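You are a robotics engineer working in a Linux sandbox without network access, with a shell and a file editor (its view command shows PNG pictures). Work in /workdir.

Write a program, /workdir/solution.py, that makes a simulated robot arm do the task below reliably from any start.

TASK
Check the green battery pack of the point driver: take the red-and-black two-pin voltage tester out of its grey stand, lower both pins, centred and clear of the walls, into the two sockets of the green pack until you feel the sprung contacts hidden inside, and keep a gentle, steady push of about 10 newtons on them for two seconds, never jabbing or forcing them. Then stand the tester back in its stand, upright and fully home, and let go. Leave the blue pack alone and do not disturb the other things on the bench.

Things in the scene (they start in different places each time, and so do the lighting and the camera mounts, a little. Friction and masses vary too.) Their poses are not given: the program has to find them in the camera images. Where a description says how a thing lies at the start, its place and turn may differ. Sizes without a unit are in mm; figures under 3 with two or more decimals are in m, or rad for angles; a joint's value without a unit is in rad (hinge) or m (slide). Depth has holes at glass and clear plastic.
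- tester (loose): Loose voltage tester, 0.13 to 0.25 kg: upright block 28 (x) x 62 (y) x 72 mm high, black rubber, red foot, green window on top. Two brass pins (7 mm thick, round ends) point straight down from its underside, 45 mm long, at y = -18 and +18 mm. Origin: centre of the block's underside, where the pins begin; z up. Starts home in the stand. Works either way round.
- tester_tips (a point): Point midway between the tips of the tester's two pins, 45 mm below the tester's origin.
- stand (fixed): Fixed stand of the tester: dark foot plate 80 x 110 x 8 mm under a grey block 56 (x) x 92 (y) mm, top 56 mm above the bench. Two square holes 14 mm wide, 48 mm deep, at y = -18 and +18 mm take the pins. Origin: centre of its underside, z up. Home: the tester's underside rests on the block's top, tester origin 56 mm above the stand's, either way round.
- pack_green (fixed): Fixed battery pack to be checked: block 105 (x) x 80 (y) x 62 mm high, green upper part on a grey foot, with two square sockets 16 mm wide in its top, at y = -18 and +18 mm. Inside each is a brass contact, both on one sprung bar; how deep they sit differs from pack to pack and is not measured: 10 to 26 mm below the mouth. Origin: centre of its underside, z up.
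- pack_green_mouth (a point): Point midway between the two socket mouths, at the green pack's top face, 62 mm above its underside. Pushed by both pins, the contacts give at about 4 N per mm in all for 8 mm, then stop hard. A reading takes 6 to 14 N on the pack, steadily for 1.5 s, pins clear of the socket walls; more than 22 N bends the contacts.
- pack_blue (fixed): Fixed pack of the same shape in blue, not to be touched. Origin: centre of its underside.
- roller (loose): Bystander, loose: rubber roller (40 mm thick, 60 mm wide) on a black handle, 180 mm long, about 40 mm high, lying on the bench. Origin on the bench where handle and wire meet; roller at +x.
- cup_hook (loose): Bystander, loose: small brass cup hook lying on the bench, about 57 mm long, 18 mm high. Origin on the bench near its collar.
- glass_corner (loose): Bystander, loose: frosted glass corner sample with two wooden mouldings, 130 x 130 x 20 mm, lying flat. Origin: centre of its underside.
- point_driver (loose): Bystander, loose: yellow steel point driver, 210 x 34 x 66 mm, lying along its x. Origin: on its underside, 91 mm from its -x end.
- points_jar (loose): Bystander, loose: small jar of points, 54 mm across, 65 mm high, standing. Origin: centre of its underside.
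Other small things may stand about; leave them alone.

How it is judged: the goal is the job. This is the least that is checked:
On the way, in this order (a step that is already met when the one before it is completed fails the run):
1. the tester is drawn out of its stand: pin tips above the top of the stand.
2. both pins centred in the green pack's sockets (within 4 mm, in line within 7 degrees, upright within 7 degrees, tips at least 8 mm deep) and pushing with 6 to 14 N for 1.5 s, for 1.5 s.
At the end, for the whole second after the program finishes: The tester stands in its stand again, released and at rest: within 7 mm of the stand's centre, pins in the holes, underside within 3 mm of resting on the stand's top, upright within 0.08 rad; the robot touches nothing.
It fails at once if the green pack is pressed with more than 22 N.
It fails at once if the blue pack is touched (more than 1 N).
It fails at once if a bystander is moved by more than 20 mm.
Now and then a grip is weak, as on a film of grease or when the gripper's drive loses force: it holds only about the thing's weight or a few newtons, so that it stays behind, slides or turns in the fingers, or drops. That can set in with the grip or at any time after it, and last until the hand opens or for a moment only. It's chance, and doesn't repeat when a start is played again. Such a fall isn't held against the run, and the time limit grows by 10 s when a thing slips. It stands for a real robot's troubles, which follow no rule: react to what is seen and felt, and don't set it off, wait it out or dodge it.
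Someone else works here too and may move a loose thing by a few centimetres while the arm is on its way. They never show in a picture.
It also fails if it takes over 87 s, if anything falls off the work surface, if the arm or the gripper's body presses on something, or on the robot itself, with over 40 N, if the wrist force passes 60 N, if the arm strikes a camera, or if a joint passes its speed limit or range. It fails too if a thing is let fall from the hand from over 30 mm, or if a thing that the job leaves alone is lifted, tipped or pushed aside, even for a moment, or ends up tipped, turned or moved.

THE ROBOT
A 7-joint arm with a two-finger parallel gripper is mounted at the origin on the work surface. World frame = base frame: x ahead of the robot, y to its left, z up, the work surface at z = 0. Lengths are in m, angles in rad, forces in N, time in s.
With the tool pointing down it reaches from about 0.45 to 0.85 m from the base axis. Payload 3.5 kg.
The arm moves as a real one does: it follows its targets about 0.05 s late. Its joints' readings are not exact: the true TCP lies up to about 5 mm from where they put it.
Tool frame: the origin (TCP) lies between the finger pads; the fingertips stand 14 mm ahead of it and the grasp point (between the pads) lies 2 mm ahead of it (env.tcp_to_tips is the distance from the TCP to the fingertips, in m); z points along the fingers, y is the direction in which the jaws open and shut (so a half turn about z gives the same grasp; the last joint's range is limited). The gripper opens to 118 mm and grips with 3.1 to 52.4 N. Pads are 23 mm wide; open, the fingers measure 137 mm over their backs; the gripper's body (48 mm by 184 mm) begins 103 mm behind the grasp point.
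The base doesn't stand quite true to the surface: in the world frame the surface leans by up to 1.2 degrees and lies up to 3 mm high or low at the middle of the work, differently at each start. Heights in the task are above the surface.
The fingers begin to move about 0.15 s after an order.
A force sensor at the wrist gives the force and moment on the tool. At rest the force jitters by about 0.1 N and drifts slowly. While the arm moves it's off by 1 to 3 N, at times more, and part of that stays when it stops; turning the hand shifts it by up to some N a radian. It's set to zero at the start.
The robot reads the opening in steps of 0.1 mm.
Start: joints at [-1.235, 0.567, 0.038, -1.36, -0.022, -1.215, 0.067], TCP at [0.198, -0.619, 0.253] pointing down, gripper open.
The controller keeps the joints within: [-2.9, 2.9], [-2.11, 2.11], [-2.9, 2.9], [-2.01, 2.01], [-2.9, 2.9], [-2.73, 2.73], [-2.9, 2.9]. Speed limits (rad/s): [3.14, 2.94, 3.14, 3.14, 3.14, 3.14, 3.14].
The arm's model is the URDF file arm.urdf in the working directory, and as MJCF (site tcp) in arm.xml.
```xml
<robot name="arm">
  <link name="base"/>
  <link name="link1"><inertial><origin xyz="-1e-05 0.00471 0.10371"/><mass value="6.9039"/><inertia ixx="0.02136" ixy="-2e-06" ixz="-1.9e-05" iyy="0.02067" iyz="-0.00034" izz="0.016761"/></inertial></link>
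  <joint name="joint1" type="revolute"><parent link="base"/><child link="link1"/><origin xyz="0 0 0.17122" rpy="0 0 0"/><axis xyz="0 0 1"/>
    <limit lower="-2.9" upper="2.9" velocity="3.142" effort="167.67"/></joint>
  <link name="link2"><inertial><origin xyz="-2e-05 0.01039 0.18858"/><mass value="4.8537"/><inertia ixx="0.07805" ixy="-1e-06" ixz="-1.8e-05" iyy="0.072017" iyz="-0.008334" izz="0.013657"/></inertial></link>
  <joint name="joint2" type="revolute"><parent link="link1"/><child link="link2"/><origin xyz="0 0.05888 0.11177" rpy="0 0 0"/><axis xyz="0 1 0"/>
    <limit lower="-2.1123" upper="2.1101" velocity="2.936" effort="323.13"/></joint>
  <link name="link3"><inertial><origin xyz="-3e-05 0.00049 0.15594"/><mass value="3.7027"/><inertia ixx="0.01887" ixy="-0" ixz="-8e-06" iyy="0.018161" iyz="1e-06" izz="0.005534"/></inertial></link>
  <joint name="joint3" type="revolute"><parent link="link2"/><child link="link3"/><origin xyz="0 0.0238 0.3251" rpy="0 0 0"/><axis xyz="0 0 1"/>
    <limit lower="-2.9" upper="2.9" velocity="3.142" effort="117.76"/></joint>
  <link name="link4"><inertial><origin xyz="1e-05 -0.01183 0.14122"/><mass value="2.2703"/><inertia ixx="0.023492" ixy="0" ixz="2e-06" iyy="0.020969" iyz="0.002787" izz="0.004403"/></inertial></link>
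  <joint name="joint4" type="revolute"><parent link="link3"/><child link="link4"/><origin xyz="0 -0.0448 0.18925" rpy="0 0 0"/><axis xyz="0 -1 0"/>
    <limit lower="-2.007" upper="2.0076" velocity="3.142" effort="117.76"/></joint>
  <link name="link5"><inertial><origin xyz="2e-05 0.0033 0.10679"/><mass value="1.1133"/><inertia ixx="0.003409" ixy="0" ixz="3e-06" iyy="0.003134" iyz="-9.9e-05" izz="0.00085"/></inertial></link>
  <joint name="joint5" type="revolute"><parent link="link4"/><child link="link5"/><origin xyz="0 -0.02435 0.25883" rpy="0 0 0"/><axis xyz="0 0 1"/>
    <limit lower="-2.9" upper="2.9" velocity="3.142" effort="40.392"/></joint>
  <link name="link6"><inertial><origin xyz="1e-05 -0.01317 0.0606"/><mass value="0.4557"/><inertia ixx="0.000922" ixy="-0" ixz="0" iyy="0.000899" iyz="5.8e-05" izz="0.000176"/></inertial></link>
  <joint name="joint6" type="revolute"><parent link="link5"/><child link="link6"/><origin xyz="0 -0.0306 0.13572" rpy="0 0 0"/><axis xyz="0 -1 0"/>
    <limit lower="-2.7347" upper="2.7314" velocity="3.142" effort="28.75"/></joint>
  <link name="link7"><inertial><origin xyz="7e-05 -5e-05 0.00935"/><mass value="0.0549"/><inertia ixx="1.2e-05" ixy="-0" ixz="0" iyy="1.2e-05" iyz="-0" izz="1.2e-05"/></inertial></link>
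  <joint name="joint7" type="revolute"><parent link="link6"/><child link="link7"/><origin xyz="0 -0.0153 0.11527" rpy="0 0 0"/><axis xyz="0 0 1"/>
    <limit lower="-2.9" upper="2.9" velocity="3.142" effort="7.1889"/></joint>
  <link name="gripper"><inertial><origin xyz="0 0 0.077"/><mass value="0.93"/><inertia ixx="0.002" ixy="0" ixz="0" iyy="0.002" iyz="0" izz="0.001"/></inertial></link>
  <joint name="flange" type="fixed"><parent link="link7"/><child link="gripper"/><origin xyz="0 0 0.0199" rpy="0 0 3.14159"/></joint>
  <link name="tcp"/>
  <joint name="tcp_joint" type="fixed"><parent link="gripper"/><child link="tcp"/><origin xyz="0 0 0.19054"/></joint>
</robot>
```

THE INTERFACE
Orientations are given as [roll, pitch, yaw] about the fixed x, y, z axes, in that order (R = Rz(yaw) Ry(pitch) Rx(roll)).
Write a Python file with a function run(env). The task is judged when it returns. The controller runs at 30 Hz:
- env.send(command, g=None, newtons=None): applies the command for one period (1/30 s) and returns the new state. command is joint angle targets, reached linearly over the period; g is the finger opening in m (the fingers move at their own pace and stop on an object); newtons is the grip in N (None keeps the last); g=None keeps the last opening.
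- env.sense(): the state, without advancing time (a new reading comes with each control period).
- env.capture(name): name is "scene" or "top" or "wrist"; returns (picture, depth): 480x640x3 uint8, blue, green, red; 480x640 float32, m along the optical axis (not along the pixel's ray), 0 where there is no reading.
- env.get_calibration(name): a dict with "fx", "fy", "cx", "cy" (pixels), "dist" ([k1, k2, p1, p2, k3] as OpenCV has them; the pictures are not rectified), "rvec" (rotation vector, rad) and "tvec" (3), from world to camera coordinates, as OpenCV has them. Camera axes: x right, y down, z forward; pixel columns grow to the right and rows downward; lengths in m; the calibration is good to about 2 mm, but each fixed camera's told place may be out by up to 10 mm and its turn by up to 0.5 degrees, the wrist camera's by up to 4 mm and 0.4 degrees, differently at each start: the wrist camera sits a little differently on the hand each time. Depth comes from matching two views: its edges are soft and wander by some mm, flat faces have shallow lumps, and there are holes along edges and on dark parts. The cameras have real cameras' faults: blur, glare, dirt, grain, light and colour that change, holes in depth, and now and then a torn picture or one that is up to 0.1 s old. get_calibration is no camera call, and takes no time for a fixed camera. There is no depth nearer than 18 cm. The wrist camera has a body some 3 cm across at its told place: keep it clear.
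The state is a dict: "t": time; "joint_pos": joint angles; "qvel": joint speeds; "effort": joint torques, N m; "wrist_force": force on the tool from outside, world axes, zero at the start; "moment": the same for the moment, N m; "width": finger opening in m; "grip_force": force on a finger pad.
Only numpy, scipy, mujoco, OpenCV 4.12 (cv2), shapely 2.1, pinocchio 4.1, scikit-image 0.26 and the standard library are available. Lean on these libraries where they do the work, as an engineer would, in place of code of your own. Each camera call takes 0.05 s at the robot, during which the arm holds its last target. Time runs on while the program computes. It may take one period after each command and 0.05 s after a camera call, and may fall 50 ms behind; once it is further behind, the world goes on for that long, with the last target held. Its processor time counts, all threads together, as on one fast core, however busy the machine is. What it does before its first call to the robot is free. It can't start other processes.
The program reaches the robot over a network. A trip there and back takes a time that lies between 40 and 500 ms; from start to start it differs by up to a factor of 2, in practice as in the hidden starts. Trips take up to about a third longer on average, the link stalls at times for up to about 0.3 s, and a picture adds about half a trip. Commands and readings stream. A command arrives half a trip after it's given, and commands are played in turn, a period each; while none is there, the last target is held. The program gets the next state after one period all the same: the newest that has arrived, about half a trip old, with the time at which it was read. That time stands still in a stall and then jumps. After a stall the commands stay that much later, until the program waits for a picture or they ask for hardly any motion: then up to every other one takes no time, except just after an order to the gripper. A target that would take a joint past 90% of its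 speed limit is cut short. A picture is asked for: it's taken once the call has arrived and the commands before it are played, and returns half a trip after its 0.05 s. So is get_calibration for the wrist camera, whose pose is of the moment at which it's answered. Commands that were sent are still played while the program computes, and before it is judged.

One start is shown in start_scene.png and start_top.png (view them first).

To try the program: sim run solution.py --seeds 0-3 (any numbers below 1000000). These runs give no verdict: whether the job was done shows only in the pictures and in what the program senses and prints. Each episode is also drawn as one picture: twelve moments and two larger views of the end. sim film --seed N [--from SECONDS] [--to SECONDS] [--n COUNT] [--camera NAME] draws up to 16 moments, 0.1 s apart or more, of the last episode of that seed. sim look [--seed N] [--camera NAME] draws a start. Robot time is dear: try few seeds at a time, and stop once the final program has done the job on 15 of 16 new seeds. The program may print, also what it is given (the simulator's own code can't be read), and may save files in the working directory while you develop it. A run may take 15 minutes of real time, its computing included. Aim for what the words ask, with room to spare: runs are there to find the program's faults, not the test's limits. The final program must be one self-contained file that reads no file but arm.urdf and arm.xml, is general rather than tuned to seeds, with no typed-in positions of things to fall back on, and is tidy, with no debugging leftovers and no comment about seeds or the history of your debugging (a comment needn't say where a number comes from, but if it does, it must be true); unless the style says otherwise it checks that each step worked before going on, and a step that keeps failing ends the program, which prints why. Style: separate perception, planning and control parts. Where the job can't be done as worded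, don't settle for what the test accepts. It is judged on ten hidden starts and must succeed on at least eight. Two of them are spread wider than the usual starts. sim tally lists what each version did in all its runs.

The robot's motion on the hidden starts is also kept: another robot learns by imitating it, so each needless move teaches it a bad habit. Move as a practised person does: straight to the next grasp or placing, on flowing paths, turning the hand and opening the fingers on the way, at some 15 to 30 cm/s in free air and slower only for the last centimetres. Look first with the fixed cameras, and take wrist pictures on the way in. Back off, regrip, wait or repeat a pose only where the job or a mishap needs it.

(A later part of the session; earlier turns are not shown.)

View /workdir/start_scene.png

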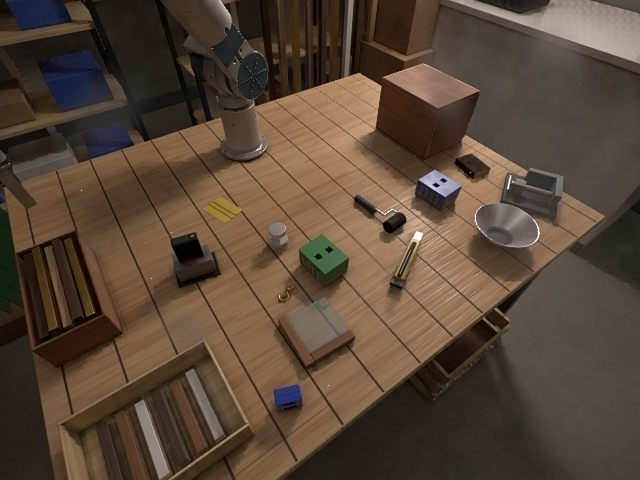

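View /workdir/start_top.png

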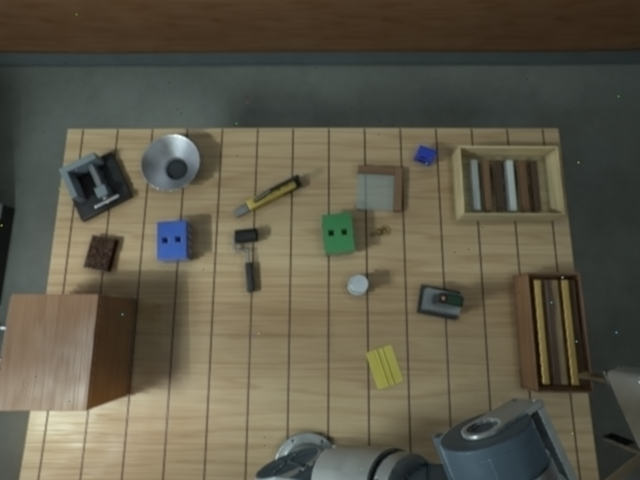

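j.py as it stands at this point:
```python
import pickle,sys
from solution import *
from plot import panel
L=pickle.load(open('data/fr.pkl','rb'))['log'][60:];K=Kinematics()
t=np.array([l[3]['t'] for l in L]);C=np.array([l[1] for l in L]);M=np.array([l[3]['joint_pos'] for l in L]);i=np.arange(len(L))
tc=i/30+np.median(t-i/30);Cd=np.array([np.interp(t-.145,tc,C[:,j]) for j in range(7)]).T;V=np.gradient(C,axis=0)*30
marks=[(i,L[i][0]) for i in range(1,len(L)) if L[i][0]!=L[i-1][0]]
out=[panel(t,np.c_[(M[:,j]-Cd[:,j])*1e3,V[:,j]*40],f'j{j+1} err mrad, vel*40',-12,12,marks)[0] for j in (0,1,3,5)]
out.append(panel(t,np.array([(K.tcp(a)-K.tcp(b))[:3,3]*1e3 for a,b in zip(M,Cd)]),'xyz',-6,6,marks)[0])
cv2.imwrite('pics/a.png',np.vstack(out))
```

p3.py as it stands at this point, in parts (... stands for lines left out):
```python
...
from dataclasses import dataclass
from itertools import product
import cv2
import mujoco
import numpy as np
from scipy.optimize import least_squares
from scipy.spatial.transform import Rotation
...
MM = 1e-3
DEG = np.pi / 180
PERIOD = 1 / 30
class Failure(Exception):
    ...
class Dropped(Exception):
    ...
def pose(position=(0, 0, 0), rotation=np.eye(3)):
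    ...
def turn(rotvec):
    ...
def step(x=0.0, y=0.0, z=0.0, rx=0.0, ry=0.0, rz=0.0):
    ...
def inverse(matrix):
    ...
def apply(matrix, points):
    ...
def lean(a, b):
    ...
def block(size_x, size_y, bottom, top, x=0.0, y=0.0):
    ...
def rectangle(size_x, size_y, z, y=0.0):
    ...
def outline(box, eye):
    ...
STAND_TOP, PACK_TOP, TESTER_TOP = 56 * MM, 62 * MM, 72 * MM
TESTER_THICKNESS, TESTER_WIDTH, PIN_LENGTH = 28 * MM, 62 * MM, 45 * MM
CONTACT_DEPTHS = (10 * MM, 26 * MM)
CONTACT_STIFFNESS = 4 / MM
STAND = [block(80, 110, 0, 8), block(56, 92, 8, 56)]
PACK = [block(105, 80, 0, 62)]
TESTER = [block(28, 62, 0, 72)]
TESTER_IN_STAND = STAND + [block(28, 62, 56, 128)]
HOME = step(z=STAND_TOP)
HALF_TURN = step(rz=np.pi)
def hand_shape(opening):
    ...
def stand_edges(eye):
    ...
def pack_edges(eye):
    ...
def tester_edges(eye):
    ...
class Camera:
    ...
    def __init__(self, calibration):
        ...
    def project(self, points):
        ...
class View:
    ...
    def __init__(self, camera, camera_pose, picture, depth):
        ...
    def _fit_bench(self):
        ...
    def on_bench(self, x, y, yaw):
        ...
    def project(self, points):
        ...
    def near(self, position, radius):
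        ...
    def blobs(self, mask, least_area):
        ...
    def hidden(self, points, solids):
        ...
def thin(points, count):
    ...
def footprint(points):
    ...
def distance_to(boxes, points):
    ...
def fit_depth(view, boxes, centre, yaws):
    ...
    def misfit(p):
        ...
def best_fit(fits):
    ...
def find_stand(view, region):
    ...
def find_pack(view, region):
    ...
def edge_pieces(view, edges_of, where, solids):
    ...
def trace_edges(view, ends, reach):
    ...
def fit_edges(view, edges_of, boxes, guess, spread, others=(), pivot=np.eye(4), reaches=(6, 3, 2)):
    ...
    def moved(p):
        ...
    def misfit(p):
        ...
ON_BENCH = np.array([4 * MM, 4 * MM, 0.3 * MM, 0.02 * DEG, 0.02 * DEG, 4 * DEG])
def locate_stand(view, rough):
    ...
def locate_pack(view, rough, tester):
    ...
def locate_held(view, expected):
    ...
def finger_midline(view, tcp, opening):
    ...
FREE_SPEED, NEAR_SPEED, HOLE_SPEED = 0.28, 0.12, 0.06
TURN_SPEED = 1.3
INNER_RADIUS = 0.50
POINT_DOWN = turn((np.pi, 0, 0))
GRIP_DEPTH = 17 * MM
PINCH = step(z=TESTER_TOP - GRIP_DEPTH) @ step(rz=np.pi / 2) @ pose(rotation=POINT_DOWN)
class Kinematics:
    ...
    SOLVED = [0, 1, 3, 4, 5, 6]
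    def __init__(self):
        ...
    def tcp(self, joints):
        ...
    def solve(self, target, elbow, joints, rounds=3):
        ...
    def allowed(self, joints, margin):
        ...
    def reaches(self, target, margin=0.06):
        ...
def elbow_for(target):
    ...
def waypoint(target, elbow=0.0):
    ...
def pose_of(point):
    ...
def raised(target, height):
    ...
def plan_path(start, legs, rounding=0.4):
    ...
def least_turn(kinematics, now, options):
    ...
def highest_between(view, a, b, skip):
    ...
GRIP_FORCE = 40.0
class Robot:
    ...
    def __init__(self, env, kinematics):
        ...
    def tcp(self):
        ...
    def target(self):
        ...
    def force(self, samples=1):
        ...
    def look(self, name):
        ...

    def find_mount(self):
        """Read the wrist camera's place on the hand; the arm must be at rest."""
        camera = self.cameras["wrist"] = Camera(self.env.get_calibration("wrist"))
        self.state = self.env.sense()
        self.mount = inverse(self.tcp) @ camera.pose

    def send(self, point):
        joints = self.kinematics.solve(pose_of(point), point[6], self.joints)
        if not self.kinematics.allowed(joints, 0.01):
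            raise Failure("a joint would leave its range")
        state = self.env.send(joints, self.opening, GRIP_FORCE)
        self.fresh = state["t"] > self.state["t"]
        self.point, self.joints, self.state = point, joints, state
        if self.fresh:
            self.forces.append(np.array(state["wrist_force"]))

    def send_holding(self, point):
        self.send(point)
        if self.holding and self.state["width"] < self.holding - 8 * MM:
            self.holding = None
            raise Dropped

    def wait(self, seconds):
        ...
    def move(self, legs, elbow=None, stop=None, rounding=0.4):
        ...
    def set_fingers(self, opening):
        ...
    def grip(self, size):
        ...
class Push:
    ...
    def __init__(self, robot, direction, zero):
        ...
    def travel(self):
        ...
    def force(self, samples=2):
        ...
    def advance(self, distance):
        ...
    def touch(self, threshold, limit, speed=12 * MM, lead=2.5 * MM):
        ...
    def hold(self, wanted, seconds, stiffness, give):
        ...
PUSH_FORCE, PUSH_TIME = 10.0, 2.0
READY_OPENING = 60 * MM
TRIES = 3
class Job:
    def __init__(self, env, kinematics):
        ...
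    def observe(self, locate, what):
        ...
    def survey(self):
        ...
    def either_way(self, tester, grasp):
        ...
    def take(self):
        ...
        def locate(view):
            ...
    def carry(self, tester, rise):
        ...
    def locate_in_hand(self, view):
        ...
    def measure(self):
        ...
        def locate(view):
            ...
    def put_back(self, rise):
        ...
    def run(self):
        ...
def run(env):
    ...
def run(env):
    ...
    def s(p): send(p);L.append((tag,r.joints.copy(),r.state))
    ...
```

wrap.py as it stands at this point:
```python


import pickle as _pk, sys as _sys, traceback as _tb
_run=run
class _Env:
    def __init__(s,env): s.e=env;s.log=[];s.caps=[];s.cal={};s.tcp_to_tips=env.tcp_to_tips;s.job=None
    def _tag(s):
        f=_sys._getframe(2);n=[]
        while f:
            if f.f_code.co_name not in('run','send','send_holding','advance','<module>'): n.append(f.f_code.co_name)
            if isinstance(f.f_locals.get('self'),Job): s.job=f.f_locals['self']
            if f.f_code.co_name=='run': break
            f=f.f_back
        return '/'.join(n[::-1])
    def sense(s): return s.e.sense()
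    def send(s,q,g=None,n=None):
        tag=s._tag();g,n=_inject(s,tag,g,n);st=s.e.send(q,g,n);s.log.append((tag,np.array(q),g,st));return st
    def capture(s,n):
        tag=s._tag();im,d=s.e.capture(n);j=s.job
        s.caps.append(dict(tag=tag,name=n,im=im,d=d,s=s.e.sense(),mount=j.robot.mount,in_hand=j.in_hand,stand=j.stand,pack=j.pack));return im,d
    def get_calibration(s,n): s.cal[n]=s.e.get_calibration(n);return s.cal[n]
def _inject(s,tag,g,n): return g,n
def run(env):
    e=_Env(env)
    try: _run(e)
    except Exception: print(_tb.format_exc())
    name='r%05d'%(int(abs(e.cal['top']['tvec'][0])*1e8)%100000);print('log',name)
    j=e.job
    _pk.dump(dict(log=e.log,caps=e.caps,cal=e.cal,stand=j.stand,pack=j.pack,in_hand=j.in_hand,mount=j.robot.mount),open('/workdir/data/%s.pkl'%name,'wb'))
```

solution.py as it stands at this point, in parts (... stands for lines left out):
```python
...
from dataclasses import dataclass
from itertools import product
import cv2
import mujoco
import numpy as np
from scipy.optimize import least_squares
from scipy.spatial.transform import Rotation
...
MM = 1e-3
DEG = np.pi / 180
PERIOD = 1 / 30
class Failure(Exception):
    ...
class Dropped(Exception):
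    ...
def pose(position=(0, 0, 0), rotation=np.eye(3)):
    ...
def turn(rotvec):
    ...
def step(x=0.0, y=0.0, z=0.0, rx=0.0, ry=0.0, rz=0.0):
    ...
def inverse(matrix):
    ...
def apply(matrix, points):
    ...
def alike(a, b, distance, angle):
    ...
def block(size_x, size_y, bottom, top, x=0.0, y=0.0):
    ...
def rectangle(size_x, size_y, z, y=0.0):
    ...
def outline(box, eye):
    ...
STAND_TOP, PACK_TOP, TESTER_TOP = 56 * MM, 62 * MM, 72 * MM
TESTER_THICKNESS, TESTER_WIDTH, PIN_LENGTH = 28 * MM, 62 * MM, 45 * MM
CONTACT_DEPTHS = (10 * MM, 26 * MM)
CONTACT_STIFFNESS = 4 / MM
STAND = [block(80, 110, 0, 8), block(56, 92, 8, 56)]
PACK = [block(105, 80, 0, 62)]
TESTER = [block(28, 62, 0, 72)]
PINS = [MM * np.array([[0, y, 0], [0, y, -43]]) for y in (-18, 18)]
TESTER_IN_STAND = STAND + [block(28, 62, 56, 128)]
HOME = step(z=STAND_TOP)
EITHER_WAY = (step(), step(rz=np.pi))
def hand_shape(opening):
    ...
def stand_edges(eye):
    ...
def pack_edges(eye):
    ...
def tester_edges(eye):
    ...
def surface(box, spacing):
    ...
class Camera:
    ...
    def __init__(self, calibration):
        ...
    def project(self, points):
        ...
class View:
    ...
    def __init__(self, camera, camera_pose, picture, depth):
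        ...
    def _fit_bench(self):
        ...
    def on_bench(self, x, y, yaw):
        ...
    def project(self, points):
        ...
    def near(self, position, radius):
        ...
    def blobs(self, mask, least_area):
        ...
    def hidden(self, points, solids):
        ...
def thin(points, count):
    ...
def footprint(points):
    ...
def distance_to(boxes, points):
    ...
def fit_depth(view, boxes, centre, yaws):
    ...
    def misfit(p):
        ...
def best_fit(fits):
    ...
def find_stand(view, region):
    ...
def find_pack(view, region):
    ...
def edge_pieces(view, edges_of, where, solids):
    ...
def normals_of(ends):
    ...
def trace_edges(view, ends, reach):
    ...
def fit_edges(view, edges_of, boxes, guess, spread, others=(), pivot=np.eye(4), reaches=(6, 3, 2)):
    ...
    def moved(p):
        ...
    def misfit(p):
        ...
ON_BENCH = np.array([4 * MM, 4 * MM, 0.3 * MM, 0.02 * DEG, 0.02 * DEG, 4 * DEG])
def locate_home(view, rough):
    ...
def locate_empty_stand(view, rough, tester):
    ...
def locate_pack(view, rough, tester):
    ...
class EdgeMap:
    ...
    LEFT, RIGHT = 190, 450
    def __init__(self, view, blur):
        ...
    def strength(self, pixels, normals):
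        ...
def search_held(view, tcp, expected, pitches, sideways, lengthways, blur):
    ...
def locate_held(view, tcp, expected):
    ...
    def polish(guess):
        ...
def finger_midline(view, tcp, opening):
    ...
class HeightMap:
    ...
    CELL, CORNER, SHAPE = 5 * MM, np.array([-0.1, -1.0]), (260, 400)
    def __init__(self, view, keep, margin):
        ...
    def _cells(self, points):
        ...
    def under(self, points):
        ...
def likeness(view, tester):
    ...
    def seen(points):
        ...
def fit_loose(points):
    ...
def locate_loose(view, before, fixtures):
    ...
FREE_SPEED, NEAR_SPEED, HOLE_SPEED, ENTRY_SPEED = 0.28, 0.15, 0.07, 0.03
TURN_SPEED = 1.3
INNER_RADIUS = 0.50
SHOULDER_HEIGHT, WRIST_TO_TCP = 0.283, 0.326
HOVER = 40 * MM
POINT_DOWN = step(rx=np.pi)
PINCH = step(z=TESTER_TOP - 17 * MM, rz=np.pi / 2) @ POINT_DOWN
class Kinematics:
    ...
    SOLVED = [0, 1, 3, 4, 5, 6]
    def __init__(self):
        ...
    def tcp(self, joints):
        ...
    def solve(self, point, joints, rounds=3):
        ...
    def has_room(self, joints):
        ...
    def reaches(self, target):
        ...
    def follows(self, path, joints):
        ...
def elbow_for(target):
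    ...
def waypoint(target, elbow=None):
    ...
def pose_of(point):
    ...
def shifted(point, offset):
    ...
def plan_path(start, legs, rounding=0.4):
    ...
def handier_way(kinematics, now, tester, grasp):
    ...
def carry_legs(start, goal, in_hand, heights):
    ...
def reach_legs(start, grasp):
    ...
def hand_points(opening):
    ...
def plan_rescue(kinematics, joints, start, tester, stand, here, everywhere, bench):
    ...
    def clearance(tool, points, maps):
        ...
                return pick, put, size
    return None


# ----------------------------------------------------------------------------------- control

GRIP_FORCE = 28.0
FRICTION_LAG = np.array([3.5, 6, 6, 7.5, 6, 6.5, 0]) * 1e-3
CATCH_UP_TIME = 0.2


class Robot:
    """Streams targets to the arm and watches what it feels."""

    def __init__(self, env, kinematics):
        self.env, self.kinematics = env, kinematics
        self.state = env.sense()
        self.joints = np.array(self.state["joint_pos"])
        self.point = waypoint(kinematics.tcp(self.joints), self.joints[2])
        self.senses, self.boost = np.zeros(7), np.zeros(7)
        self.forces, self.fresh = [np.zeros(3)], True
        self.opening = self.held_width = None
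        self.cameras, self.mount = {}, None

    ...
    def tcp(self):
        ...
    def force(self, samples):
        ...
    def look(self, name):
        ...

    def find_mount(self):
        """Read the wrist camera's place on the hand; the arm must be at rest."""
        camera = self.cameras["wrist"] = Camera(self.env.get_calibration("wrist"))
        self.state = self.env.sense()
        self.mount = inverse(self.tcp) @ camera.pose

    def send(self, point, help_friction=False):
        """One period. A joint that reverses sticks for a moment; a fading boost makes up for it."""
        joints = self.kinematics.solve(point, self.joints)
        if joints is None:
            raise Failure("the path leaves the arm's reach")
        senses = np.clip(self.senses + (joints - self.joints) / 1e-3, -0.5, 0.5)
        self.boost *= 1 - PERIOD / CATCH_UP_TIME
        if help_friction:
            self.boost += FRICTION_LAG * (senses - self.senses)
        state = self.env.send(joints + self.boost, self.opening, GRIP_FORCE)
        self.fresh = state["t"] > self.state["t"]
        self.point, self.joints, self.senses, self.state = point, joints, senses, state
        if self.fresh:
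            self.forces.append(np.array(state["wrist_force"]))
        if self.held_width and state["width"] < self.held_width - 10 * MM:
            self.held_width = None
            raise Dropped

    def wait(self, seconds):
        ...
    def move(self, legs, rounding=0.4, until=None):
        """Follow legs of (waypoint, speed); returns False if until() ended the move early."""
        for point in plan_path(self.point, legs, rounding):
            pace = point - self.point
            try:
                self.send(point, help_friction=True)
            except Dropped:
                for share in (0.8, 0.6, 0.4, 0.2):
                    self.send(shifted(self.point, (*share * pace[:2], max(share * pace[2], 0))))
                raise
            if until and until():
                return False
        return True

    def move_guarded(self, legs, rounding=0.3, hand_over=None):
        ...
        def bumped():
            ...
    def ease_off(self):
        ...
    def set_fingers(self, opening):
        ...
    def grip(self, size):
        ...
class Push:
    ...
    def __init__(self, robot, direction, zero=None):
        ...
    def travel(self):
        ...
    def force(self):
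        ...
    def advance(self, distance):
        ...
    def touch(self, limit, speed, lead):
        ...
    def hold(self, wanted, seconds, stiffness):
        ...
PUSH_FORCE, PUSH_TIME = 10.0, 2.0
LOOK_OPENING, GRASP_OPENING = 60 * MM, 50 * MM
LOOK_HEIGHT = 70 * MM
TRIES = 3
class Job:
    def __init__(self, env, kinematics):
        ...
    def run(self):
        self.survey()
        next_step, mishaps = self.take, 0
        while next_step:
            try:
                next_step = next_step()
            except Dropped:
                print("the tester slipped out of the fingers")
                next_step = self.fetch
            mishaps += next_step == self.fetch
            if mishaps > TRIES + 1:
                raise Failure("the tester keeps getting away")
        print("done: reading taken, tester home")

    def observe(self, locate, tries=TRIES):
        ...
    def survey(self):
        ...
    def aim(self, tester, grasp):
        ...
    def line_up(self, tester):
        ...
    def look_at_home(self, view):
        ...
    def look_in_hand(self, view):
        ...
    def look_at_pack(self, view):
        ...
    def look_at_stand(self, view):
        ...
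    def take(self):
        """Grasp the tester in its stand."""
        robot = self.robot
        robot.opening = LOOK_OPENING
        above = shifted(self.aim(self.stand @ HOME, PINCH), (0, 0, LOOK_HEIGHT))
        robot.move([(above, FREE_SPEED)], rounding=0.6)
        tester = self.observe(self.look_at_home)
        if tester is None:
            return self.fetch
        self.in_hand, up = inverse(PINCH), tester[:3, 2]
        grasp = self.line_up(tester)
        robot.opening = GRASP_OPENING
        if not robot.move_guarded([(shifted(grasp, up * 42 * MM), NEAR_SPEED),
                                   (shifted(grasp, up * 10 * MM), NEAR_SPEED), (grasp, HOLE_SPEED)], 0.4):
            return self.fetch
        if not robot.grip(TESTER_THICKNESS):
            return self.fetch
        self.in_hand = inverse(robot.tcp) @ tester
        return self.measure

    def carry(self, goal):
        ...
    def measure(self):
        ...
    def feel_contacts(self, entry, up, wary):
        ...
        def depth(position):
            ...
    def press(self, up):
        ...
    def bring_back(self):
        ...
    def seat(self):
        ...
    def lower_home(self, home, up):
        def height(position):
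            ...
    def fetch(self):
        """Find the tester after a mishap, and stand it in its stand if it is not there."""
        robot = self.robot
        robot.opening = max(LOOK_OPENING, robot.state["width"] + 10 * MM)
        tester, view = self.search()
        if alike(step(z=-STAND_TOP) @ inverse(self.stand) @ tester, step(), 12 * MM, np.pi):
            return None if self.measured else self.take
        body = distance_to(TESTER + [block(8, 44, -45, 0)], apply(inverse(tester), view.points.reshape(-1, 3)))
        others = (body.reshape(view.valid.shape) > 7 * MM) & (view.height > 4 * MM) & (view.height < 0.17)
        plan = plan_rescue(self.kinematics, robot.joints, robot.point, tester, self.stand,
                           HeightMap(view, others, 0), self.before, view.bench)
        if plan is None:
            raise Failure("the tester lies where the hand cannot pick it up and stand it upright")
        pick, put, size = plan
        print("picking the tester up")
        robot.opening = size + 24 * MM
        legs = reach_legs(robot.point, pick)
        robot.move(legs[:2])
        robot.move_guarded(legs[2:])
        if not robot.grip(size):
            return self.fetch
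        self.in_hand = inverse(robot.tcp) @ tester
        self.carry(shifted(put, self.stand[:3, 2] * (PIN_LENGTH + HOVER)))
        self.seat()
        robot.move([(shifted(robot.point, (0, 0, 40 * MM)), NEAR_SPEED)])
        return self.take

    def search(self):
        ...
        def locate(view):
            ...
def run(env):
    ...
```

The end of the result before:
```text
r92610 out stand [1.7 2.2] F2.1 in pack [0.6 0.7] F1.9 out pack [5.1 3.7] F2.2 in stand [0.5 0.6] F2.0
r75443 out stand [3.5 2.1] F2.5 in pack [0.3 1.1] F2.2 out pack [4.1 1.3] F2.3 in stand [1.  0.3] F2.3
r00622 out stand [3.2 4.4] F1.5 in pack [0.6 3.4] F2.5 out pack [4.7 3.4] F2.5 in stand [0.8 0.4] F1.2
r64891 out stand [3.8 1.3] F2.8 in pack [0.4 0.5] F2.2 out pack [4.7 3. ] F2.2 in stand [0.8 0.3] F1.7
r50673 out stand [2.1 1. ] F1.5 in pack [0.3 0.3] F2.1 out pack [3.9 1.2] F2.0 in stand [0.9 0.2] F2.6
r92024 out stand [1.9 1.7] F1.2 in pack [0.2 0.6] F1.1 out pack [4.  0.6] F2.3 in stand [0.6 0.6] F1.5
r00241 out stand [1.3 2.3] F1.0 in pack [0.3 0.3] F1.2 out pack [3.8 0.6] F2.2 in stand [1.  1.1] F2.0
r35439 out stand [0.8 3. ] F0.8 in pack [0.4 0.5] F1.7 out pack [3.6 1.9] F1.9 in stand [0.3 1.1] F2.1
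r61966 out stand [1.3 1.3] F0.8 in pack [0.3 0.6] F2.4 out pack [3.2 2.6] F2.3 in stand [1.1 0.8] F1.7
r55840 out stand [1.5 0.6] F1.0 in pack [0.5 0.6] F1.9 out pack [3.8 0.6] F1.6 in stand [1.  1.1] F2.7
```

```bash
cd /workdir; cat > j.py <<'E'
import pickle
from solution import *
K=Kinematics();np.set_printoptions(precision=1,suppress=True,linewidth=190)
for n in ('r55840','r64891'):
    D=pickle.load(open(f'data/{n}.pkl','rb'));L=D['log'];H=D['in_hand'];W=inverse(D['pack'])
    i0=[i for i,l in enumerate(L) if 'back/carry' in l[0]][0]
    q0=L[i0-1][1]
    for l in L[i0-1:i0+24]:
        print('%.2f'%l[3]['t'],(l[1]-q0)[:6]*1e3,(l[3]['joint_pos']-q0)[:6]*1e3,apply(W@K.tcp(l[1])@H,(0,0,-.045))*1e3,apply(W@K.tcp(l[3]['joint_pos'])@H,(0,0,-.045))*1e3,l[3]['wrist_force'])
E
python j.py
```

```text
14.31 [0. 0. 0. 0. 0. 0.] [-0.5 -1.3 -0.2  1.2 -0.3 -1.2] [-0.1 -0.1 37.4] [ 0.5 -0.6 38.4] [-1.4 -0.3  7.5]
14.34 [ 0.  -0.1  0.   0.1  0.  -0.2] [-0.5 -1.3 -0.2  1.2 -0.3 -1.2] [-0.1 -0.1 37.5] [ 0.5 -0.6 38.4] [-1.2 -0.2  7.3]
14.38 [ 0.  -0.6  0.   0.5  0.  -1.1] [-0.5 -1.3 -0.2  1.2 -0.3 -1.2] [-0.  -0.1 37.8] [ 0.5 -0.6 38.4] [-1.4 -0.3  7.4]
14.41 [ 0.  -2.   0.   1.6  0.  -3.5] [-0.5 -1.3 -0.2  1.2 -0.3 -1.2] [ 0.  -0.1 38.8] [ 0.5 -0.6 38.4] [-1.3 -0.4  7.4]
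14.44 [ 0.  -4.6  0.   3.8  0.1 -7. ] [-0.5 -1.3 -0.2  1.2 -0.3 -1.1] [ 0.7 -0.2 40.8] [ 0.5 -0.6 38.4] [-1.3 -0.4  7.4]
14.47 [ 0.1 -6.4  0.   7.3  0.2 -7.2] [-0.5 -1.3 -0.2  1.2 -0.3 -1.1] [ 3.4 -0.5 42.8] [ 0.5 -0.6 38.4] [-1.4 -0.2  7.3]
14.51 [ 0.1 -6.7  0.   7.3  0.3 -8.3] [-0.5 -1.3 -0.2  1.2 -0.3 -1.1] [ 3.1 -0.4 42.9] [ 0.6 -0.6 38.4] [-1.4 -0.4  7.3]
14.53 [  0.2  -7.6   0.    7.5   0.5 -10.4] [-0.5 -1.3 -0.2  1.2 -0.3 -1.1] [ 2.5 -0.2 43.4] [ 0.6 -0.6 38.4] [-1.4 -0.4  7.4]
14.57 [  0.3  -9.3   0.    8.3   0.7 -13.6] [-0.5 -1.3 -0.2  1.2 -0.3 -1.1] [ 2.1 -0.1 44.5] [ 0.6 -0.6 38.4] [-1.4 -0.2  7.3]
14.61 [  0.4 -11.7   0.    9.7   1.  -18.1] [-0.5 -1.3 -0.2  1.2 -0.3 -1.1] [ 1.7  0.1 46.1] [ 0.5 -0.6 38.4] [-1.3 -0.4  7.3]
14.64 [  0.6 -14.9   0.   11.8   1.4 -23.9] [-0.5 -1.3 -0.2  1.2 -0.3 -1.1] [ 1.5  0.3 48.4] [ 0.6 -0.6 38.4] [-1.3 -0.3  7.6]
14.67 [  0.7 -18.9   0.   14.5   1.8 -31.1] [-0.5 -1.3 -0.2  1.2 -0.3 -1.1] [ 1.2  0.5 51.2] [ 0.6 -0.6 38.4] [-1.2 -0.5  7.3]
14.71 [  0.9 -23.5   0.   17.8   2.2 -39.4] [-0.5 -1.3 -0.2  1.2 -0.3 -1.1] [ 1.   0.7 54.5] [ 0.6 -0.6 38.4] [-1.2 -0.3  7.3]
14.72 [  1.1 -28.8   0.   21.8   2.6 -49. ] [-0.5 -1.3 -0.2  1.2 -0.3 -1.1] [ 0.8  0.9 58.4] [ 0.5 -0.6 38.4] [-0.9 -0.3  7. ]
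14.75 [  1.5 -34.6   0.   26.4   3.  -59.7] [-0.5 -1.4 -0.2  1.3 -0.3 -1.7] [ 0.7  1.1 62.8] [ 0.3 -0.6 38.5] [0.4 0.  6.6]
14.80 [  2.7 -40.9   0.   31.6   3.5 -71.4] [-0.5 -2.7 -0.1  1.4 -0.3 -4.1] [ 0.7  1.8 67.6] [-0.2 -0.5 39.2] [1.5 0.3 3. ]
14.84 [  4.  -47.3   0.   37.5   4.  -83.8] [ -0.5  -5.1  -0.1   2.5  -0.2 -10.8] [ 0.8  2.6 72.6] [-1.7 -0.3 40.8] [ 0.4 -0.1 -2.7]
14.88 [  5.3 -53.5   0.   43.8   4.2 -96.6] [ -0.5  -8.3  -0.1   4.4  -0.2 -19.6] [ 1.1  3.2 77.8] [-3.5 -0.2 42.9] [-0.8 -0.4 -2.6]
14.91 [   7.8  -59.1    0.    50.6    3.9 -109.1] [ -0.5 -12.6  -0.1   7.7  -0.2 -28.1] [ 1.6  4.3 82.8] [-3.8 -0.2 46.1] [ 0.9  0.4 -3.4]
14.93 [  12.1  -63.8    0.    57.7    3.6 -121.1] [ -0.5 -16.7  -0.1  11.   -0.2 -35.3] [ 2.5  6.2 87.4] [-3.6 -0.3 49.1] [ 0.6 -0.2 -3.2]
14.96 [  18.3  -67.3    0.    64.9    3.5 -131.9] [ -0.5 -21.3  -0.1  14.8  -0.2 -43.6] [ 3.9  9.2 91.6] [-3.5 -0.3 52.6] [ 0.1  0.2 -3.4]
15.01 [  26.5  -69.3    0.    72.3    3.4 -141.4] [ -0.5 -31.7  -0.1  23.1  -0.2 -60.8] [ 5.7 13.2 95. ] [-2.9 -0.5 60.4] [ 0.5  0.6 -2.6]
15.04 [  36.8  -69.7    0.    79.6    3.5 -149.4] [ -0.5 -38.9  -0.1  28.9  -0.2 -72.7] [ 8.  18.3 97.6] [-2.4 -0.7 65.9] [ 0.3  0.6 -2.6]
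15.05 [  49.   -62.5    0.    87.     3.6 -155.8] [ -0.5 -40.7  -0.1  30.4  -0.2 -75.7] [ 9.8 24.5 96.3] [-2.3 -0.7 67.2] [ 0.3  0.6 -2.4]
15.11 [  62.7  -60.9    0.    94.5    3.7 -160.8] [  0.6 -52.8  -0.2  41.5  -0.2 -97.8] [13.1 31.4 97.9] [-1.7 -0.5 76.8] [-0.1 -0.4 -2.1]
12.71 [0. 0. 0. 0. 0. 0.] [ 0.1 -1.2  0.7  0.8 -0.1 -1.3] [ 0.1  0.1 41.6] [ 0.2 -0.5 42.6] [-1.9 -0.5  6.8]
12.74 [ 0. -0.  0.  0.  0. -0.] [ 0.1 -1.2  0.8  0.8 -0.1 -1.3] [ 0.1  0.1 41.6] [ 0.2 -0.5 42.6] [-2.  -0.5  7. ]
12.78 [ 0.  -0.1  0.   0.   0.  -0.1] [ 0.1 -1.2  0.7  0.8 -0.1 -1.3] [ 0.1  0.1 41.6] [ 0.2 -0.5 42.6] [-1.7 -0.5  6.9]
12.81 [ 0.  -0.2  0.   0.2  0.  -0.3] [ 0.1 -1.2  0.7  0.8 -0.1 -1.3] [ 0.1  0.1 41.8] [ 0.2 -0.5 42.6] [-1.8 -0.4  7. ]
12.84 [ 0.  -0.5  0.   0.4  0.  -0.8] [ 0.1 -1.2  0.7  0.8 -0.1 -1.3] [ 0.1  0.1 42. ] [ 0.2 -0.5 42.6] [-1.9 -0.3  6.9]
12.88 [ 0.  -0.9  0.   0.7  0.  -1.7] [ 0.1 -1.2  0.7  0.8 -0.1 -1.3] [ 0.1  0.1 42.4] [ 0.2 -0.5 42.6] [-1.9 -0.4  6.9]
12.91 [ 0.  -1.6  0.   1.2  0.  -2.9] [ 0.1 -1.2  0.7  0.8 -0.1 -1.3] [ 0.1  0.1 43.1] [ 0.2 -0.5 42.6] [-1.8 -0.4  6.9]
12.94 [ 0.  -2.6  0.   2.   0.  -4.6] [ 0.1 -1.2  0.8  0.8 -0.1 -1.3] [ 0.1  0.1 44. ] [ 0.2 -0.5 42.6] [-1.7 -0.4  6.9]
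12.97 [ 0.  -3.9  0.   3.   0.  -6.9] [ 0.1 -1.2  0.7  0.8 -0.1 -1.3] [ 0.1  0.1 45.1] [ 0.2 -0.5 42.6] [-1.8 -0.5  6.9]
12.99 [ 0.  -5.6  0.   4.3  0.  -9.8] [ 0.1 -1.2  0.7  0.8 -0.1 -1.3] [ 0.1  0.1 46.6] [ 0.2 -0.5 42.6] [-1.9 -0.4  6.8]
13.04 [  0.   -7.6   0.    5.9   0.  -13.4] [ 0.1 -1.2  0.7  0.8 -0.1 -1.3] [ 0.1  0.1 48.4] [ 0.2 -0.5 42.6] [-1.9 -0.4  6.9]
13.07 [  0.   -9.9   0.    7.8   0.  -17.7] [ 0.1 -1.2  0.8  0.8 -0.1 -1.3] [ 0.1  0.1 50.6] [ 0.2 -0.5 42.6] [-2.1 -0.6  6.7]
13.11 [ -0.  -12.8   0.    9.9   0.1 -22.7] [ 0.1 -1.2  0.7  0.8 -0.1 -1.3] [ 0.1  0.2 53.2] [ 0.2 -0.5 42.6] [-1.8 -0.7  6.9]
13.14 [ -0.2 -16.2   0.   12.    0.1 -28.2] [ 0.1 -1.2  0.8  0.8 -0.1 -1.5] [ 0.2  0.4 56.1] [ 0.2 -0.5 42.6] [-1.1 -0.1  6.7]
13.18 [ -0.6 -20.4   0.   13.9   0.1 -34.4] [ 0.1 -1.4  0.7  0.8 -0.1 -2.6] [ 0.3  0.8 59.5] [ 0.5 -0.2 42.7] [1.7 0.1 5.6]
13.21 [ -1.5 -25.6   0.   15.4   0.1 -41. ] [ 0.1 -2.3  0.8  0.8 -0.1 -4.5] [ 0.5  1.7 63.4] [ 1.   0.1 43.3] [2.  1.  3.5]
13.24 [ -2.8 -32.   -0.1  16.    0.2 -48.1] [ 0.1 -3.8  0.8  1.1 -0.1 -9.2] [ 0.9  3.1 67.8] [ 2.1  1.  44.4] [ 0.9  0.3 -1.5]
13.27 [ -4.6 -39.6  -0.3  15.6   0.5 -55.2] [  0.1  -5.5   0.8   1.9  -0.1 -14.9] [ 1.4  5.1 72.6] [ 3.3  2.  45.8] [-0.4 -0.7 -3.8]
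13.31 [ -6.8 -48.5  -1.1  13.7   1.2 -62.1] [  0.1  -9.8   0.8   4.2   0.1 -24.9] [ 2.2  8.  77.7] [ 4.7  3.  49.3] [ 0.1 -0.9 -3.8]
13.34 [ -9.4 -58.3  -2.9  10.    2.4 -68.3] [  0.1 -14.6   0.8   6.8   0.3 -31.4] [ 3.2 11.7 82.9] [ 4.6  2.9 53.3] [ 1.  -0.8 -2.5]
13.38 [-12.1 -68.8  -5.9   4.4   4.5 -73.2] [  0.1 -20.8   0.8   9.3   0.5 -38.6] [ 4.4 16.4 87.9] [ 4.6  2.8 58.1] [ 2.  -0.5 -2.1]
13.41 [-14.7 -79.8 -10.5  -3.3   7.6 -76.5] [  0.  -28.4   0.8  10.8   0.8 -46.8] [ 5.9 21.9 92.4] [ 5.2  3.2 63.6] [ 0.6  0.  -2.4]
13.44 [-16.9 -90.8 -17.1 -13.1  11.9 -77.9] [ -0.7 -37.4   0.8  10.9   1.5 -54.8] [ 7.7 28.3 96.4] [ 6.1  4.2 69.5] [-0.1  0.2 -3.3]
13.47 [ -18.7 -101.5  -25.7  -24.7   17.3  -77.2] [ -2.4 -47.6   0.8  11.    2.5 -62.3] [ 9.6 35.4 99.6] [ 6.4  5.4 76.1] [ 0.1  0.2 -2.9]
13.51 [ -19.7 -111.8  -36.3  -37.9   23.8  -74.4] [ -4.7 -58.9  -0.1  10.6   4.1 -68.2] [ 11.8  43.  101.9] [ 5.8  6.9 83.2] [ 1.3  1.8 -2.1]
```

```bash
cd /workdir; cat > j.py <<'E'
import pickle
from solution import *
K=Kinematics();np.set_printoptions(precision=1,suppress=True,linewidth=190)
L=pickle.load(open('data/fr.pkl','rb'))['log']
for tag in dict.fromkeys(l[0] for l in L):
    S=[l for l in L if l[0]==tag];P=np.array([apply(K.tcp(l[3]['joint_pos']),(0,0,.1)) for l in S])*1e3;P-=P[0];r=np.hypot(P[:,0],P[:,1]);i=r.argmax();print(tag,r.max().round(1),'at z',P[i,2].round(1))
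E
python j.py
```

```text
go 548.8 at z -50.8
up0.01 0.8 at z 2.1
dn0.01 2.9 at z -0.3
up0.02 3.1 at z 0.7
dn0.02 2.8 at z -0.7
up0.04 3.3 at z 2.9
dn0.04 2.3 at z -1.9
up0.08 3.2 at z 5.3
dn0.08 1.5 at z -3.9
up0.16 2.7 at z 10.1
dn0.16 3.3 at z -10.5
y 301.7 at z -0.0
```

```bash
cd /workdir; python - <<'E'
s=open('part2.py').read()
def rep(a,b):
    global s
    assert a in s,a
    s=s.replace(a,b)
rep('''FRICTION_LAG = np.array([3.5, 6, 6, 7.5, 6, 6.5, 0]) * 1e-3
CATCH_UP_TIME = 0.2
''','')
rep("        self.senses, self.boost = np.zeros(7), np.zeros(7)\n","")
rep('''    def send(self, point, help_friction=False):
        """One period. A joint that reverses sticks for a moment; a fading boost makes up for it."""
''','''    def send(self, point):
        """One period of control. Raises Dropped if the fingers have closed on nothing."""
''')
rep('''        senses = np.clip(self.senses + (joints - self.joints) / 1e-3, -0.5, 0.5)
        self.boost *= 1 - PERIOD / CATCH_UP_TIME
        if help_friction:
            self.boost += FRICTION_LAG * (senses - self.senses)
        state = self.env.send(joints + self.boost,''','''        state = self.env.send(joints,''')
rep("self.point, self.joints, self.senses, self.state = point, joints, senses, state","self.point, self.joints, self.state = point, joints, state")
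rep("self.send(point, help_friction=True)","self.send(point)")
rep('''        next_step, mishaps = self.take, 0
        while next_step:
            try:
                next_step = next_step()
            except Dropped:
                print("the tester slipped out of the fingers")
                next_step = self.fetch
            mishaps += next_step == self.fetch
            if mishaps > TRIES + 1:
                raise Failure("the tester keeps getting away")
        print("done: reading taken, tester home")
''','''        next_step = self.take
        for _ in range(MOST_STEPS):
            try:
                next_step = next_step()
            except Dropped:
                print("the tester slipped out of the fingers")
                over_stand = np.linalg.norm((self.robot.tcp - self.stand)[:2, 3]) < 60 * MM
                next_step = self.take if over_stand else self.fetch
            if next_step is None:
                return print("done: the reading is taken and the tester is home")
        raise Failure("the tester keeps getting away")
''')
rep("TRIES = 3\n","TRIES, MOST_STEPS = 3, 16\n")
rep('''            return self.fetch
        self.in_hand, up =''','''            return self.fetch
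        if self.measured:
            return None
        self.in_hand, up =''')
rep('''        if alike(step(z=-STAND_TOP) @ inverse(self.stand) @ tester, step(), 12 * MM, np.pi):
            return None if self.measured else self.take
''','''        if any(alike(self.stand @ HOME @ way, tester, 9 * MM, 12 * DEG) for way in EITHER_WAY):
            return self.take
''')
open('part2.py','w').write(s)
s=open('wrap.py').read()
rep("def _inject(s,tag,g,n): return g,n",'''_MODE=''
def _inject(s,tag,g,n):
    c=s.__dict__.setdefault('cnt',{});key='out' if tag.startswith('measure/carry') else 'back' if tag.startswith('bring_back/carry') else 'hold' if 'touch' in tag or 'hold' in tag else 'x'
    c[key]=c.get(key,0)+1;k=c[key]
    if g and g>.03 and c.get('hold'): c['opened']=1
    if _MODE=='A' and key=='out' and 38<=k<50: return .04,n
    if _MODE=='E' and key=='back' and 35<=k<47: return .04,n
    if _MODE=='B' and key=='out' and k<20: return .030,n
    if _MODE=='D' and key=='back' and k<20: return .030,n
    if _MODE=='C' and key=='hold' and not c.get('opened'): return g,3.1
    if _MODE=='F' and key=='out' and 1<=k<11: return .029,n
    return g,n''')
rep("    j=e.job\n","""    j=e.job
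    G=[(l[3]['t'],l[3]['grip_force'],l[0]) for a,l in zip(e.log,e.log[8:]) if a[2]==0 and l[2]==0 and a[3]['grip_force']>1 and l[3]['grip_force']<20]
    if G: print('low grip',G[0],G[-1],min(g[1] for g in G))
    print('in hand z',[round(1e3*c['in_hand'][2,3],1) for c in e.caps if c['in_hand'] is not None],'pictures',len(e.caps))
""")
open('wrap.py','w').write(s)
E
cat > mk.sh <<'E'
cat part1.py part2.py > solution.py; cat solution.py wrap.py > dev.py
for m in A B C D E F; do sed "s/^_MODE=''/_MODE='$m'/" dev.py > inj$m.py; done
E
sh mk.sh; sim run injA.py --seeds 4-6; sim run injB.py --seeds 7;  sim run injC.py --seeds 8; sim run injD.py --seeds 9
```

```text
seed 4: ran (9.97 s, 0.71 s of it while the program computed)
  peaks (forces smoothed over 0.04 s; joint_speed as a share of its limit): {'wrist_N': 4.96, 'joint_speed': 0.27}
  printed:
    the tester slipped out of the fingers
    stopped: the tester lies where the hand cannot pick it up and stand it upright
    log r50673
    in hand z [np.float64(55.3), np.float64(28.9)] pictures 4
seed 5: ran (13.43 s, 1.18 s of it while the program computed)
  peaks (forces smoothed over 0.04 s; joint_speed as a share of its limit): {'wrist_N': 3.85, 'joint_speed': 0.22}
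  printed:
    the tester slipped out of the fingers
    stopped: the tester lies where the hand cannot pick it up and stand it upright
    log r92024
    in hand z [np.float64(54.7), np.float64(54.7), np.float64(54.7)] pictures 5
seed 6: ran (68.92 s, 4.78 s of it while the program computed)
  peaks (forces smoothed over 0.04 s; joint_speed as a share of its limit): {'wrist_N': 7.75, 'joint_speed': 0.7}
  printed:
    the tester slipped out of the fingers
    picking the tester up
    no contacts were felt
    no contacts were felt
    the wrist camera cannot make out the tester and the green pack
    the tester did not go home; trying again
    the tester did not go home; trying again
    the tester did not go home; trying again
    stopped: the tester does not go into its stand
    log r00241
    in hand z [np.float64(54.7), np.float64(31.7), np.float64(36.8), np.float64(54.9), np.float64(48.8), np.float64(47.7), np.float64(54.2), np.float64(57.6), np.float64(60.2), np.float64(67.3), np.float64(68.2), np.float64(68.5), np.float64(68.7), np.float64(68.7), np.float64(68.7), np.float64(68.8), np.float64(68.8), np.float64(68.4), np.float64(68.6), np.float64(67.9), np.float64(68.5)] pictures 23
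seed 4 drawn, picture: /workdir/pics/film_24_4.png
seed 5 drawn, picture: /workdir/pics/film_24_5.png
seed 6 drawn, picture: /workdir/pics/film_24_6.png
3 run
seed 7: ran (31.74 s, 1.78 s of it while the program computed)
  peaks (forces smoothed over 0.04 s; joint_speed as a share of its limit): {'wrist_N': 10.17, 'joint_speed': 0.25}
  printed:
    the tester slipped out of the fingers
    contacts felt 13 mm down
    pushed for 2 s with 9.3 to 10.1 N
    done: the reading is taken and the tester is home
    log r35439
    in hand z [np.float64(54.8), np.float64(54.8), np.float64(54.8), np.float64(54.8), np.float64(54.8), np.float64(54.7), np.float64(54.2), np.float64(53.9)] pictures 10
seed 7 drawn, picture: /workdir/pics/film_25_7.png
1 run
seed 8: ran (26.66 s, 0.91 s of it while the program computed)
  peaks (forces smoothed over 0.04 s; joint_speed as a share of its limit): {'wrist_N': 12.99, 'joint_speed': 0.23}
  printed:
    the pins met something too early
    contacts felt 18 mm down
    pushed for 2 s with 8.9 to 9.6 N
    done: the reading is taken and the tester is home
    log r61966
    low grip (9.3917, 3.09897780418396, 'measure/move') (23.625, 3.113644290715456, 'bring_back/seat/lower_home/ease_off/move') 2.9918017610907555
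    in hand z [np.float64(54.8), np.float64(50.1), np.float64(54.5), np.float64(53.6)] pictures 6
seed 8 drawn, picture: /workdir/pics/film_26_8.png
1 run
seed 9: ran (29.17 s, 0.89 s of it while the program computed)
  peaks (forces smoothed over 0.04 s; joint_speed as a share of its limit): {'wrist_N': 47.59, 'joint_speed': 0.37}
  printed:
    contacts felt 22 mm down
    pushed for 2 s with 9.6 to 10.0 N
    the tester slipped out of the fingers
    picking the tester up
    the tester did not go home; trying again
    stopped: the path leaves the arm's reach
    log r55840
    in hand z [np.float64(54.7), np.float64(53.9), np.float64(40.7), np.float64(42.3), np.float64(34.6)] pictures 7
seed 9 drawn, picture: /workdir/pics/film_27_9.png
1 run
```

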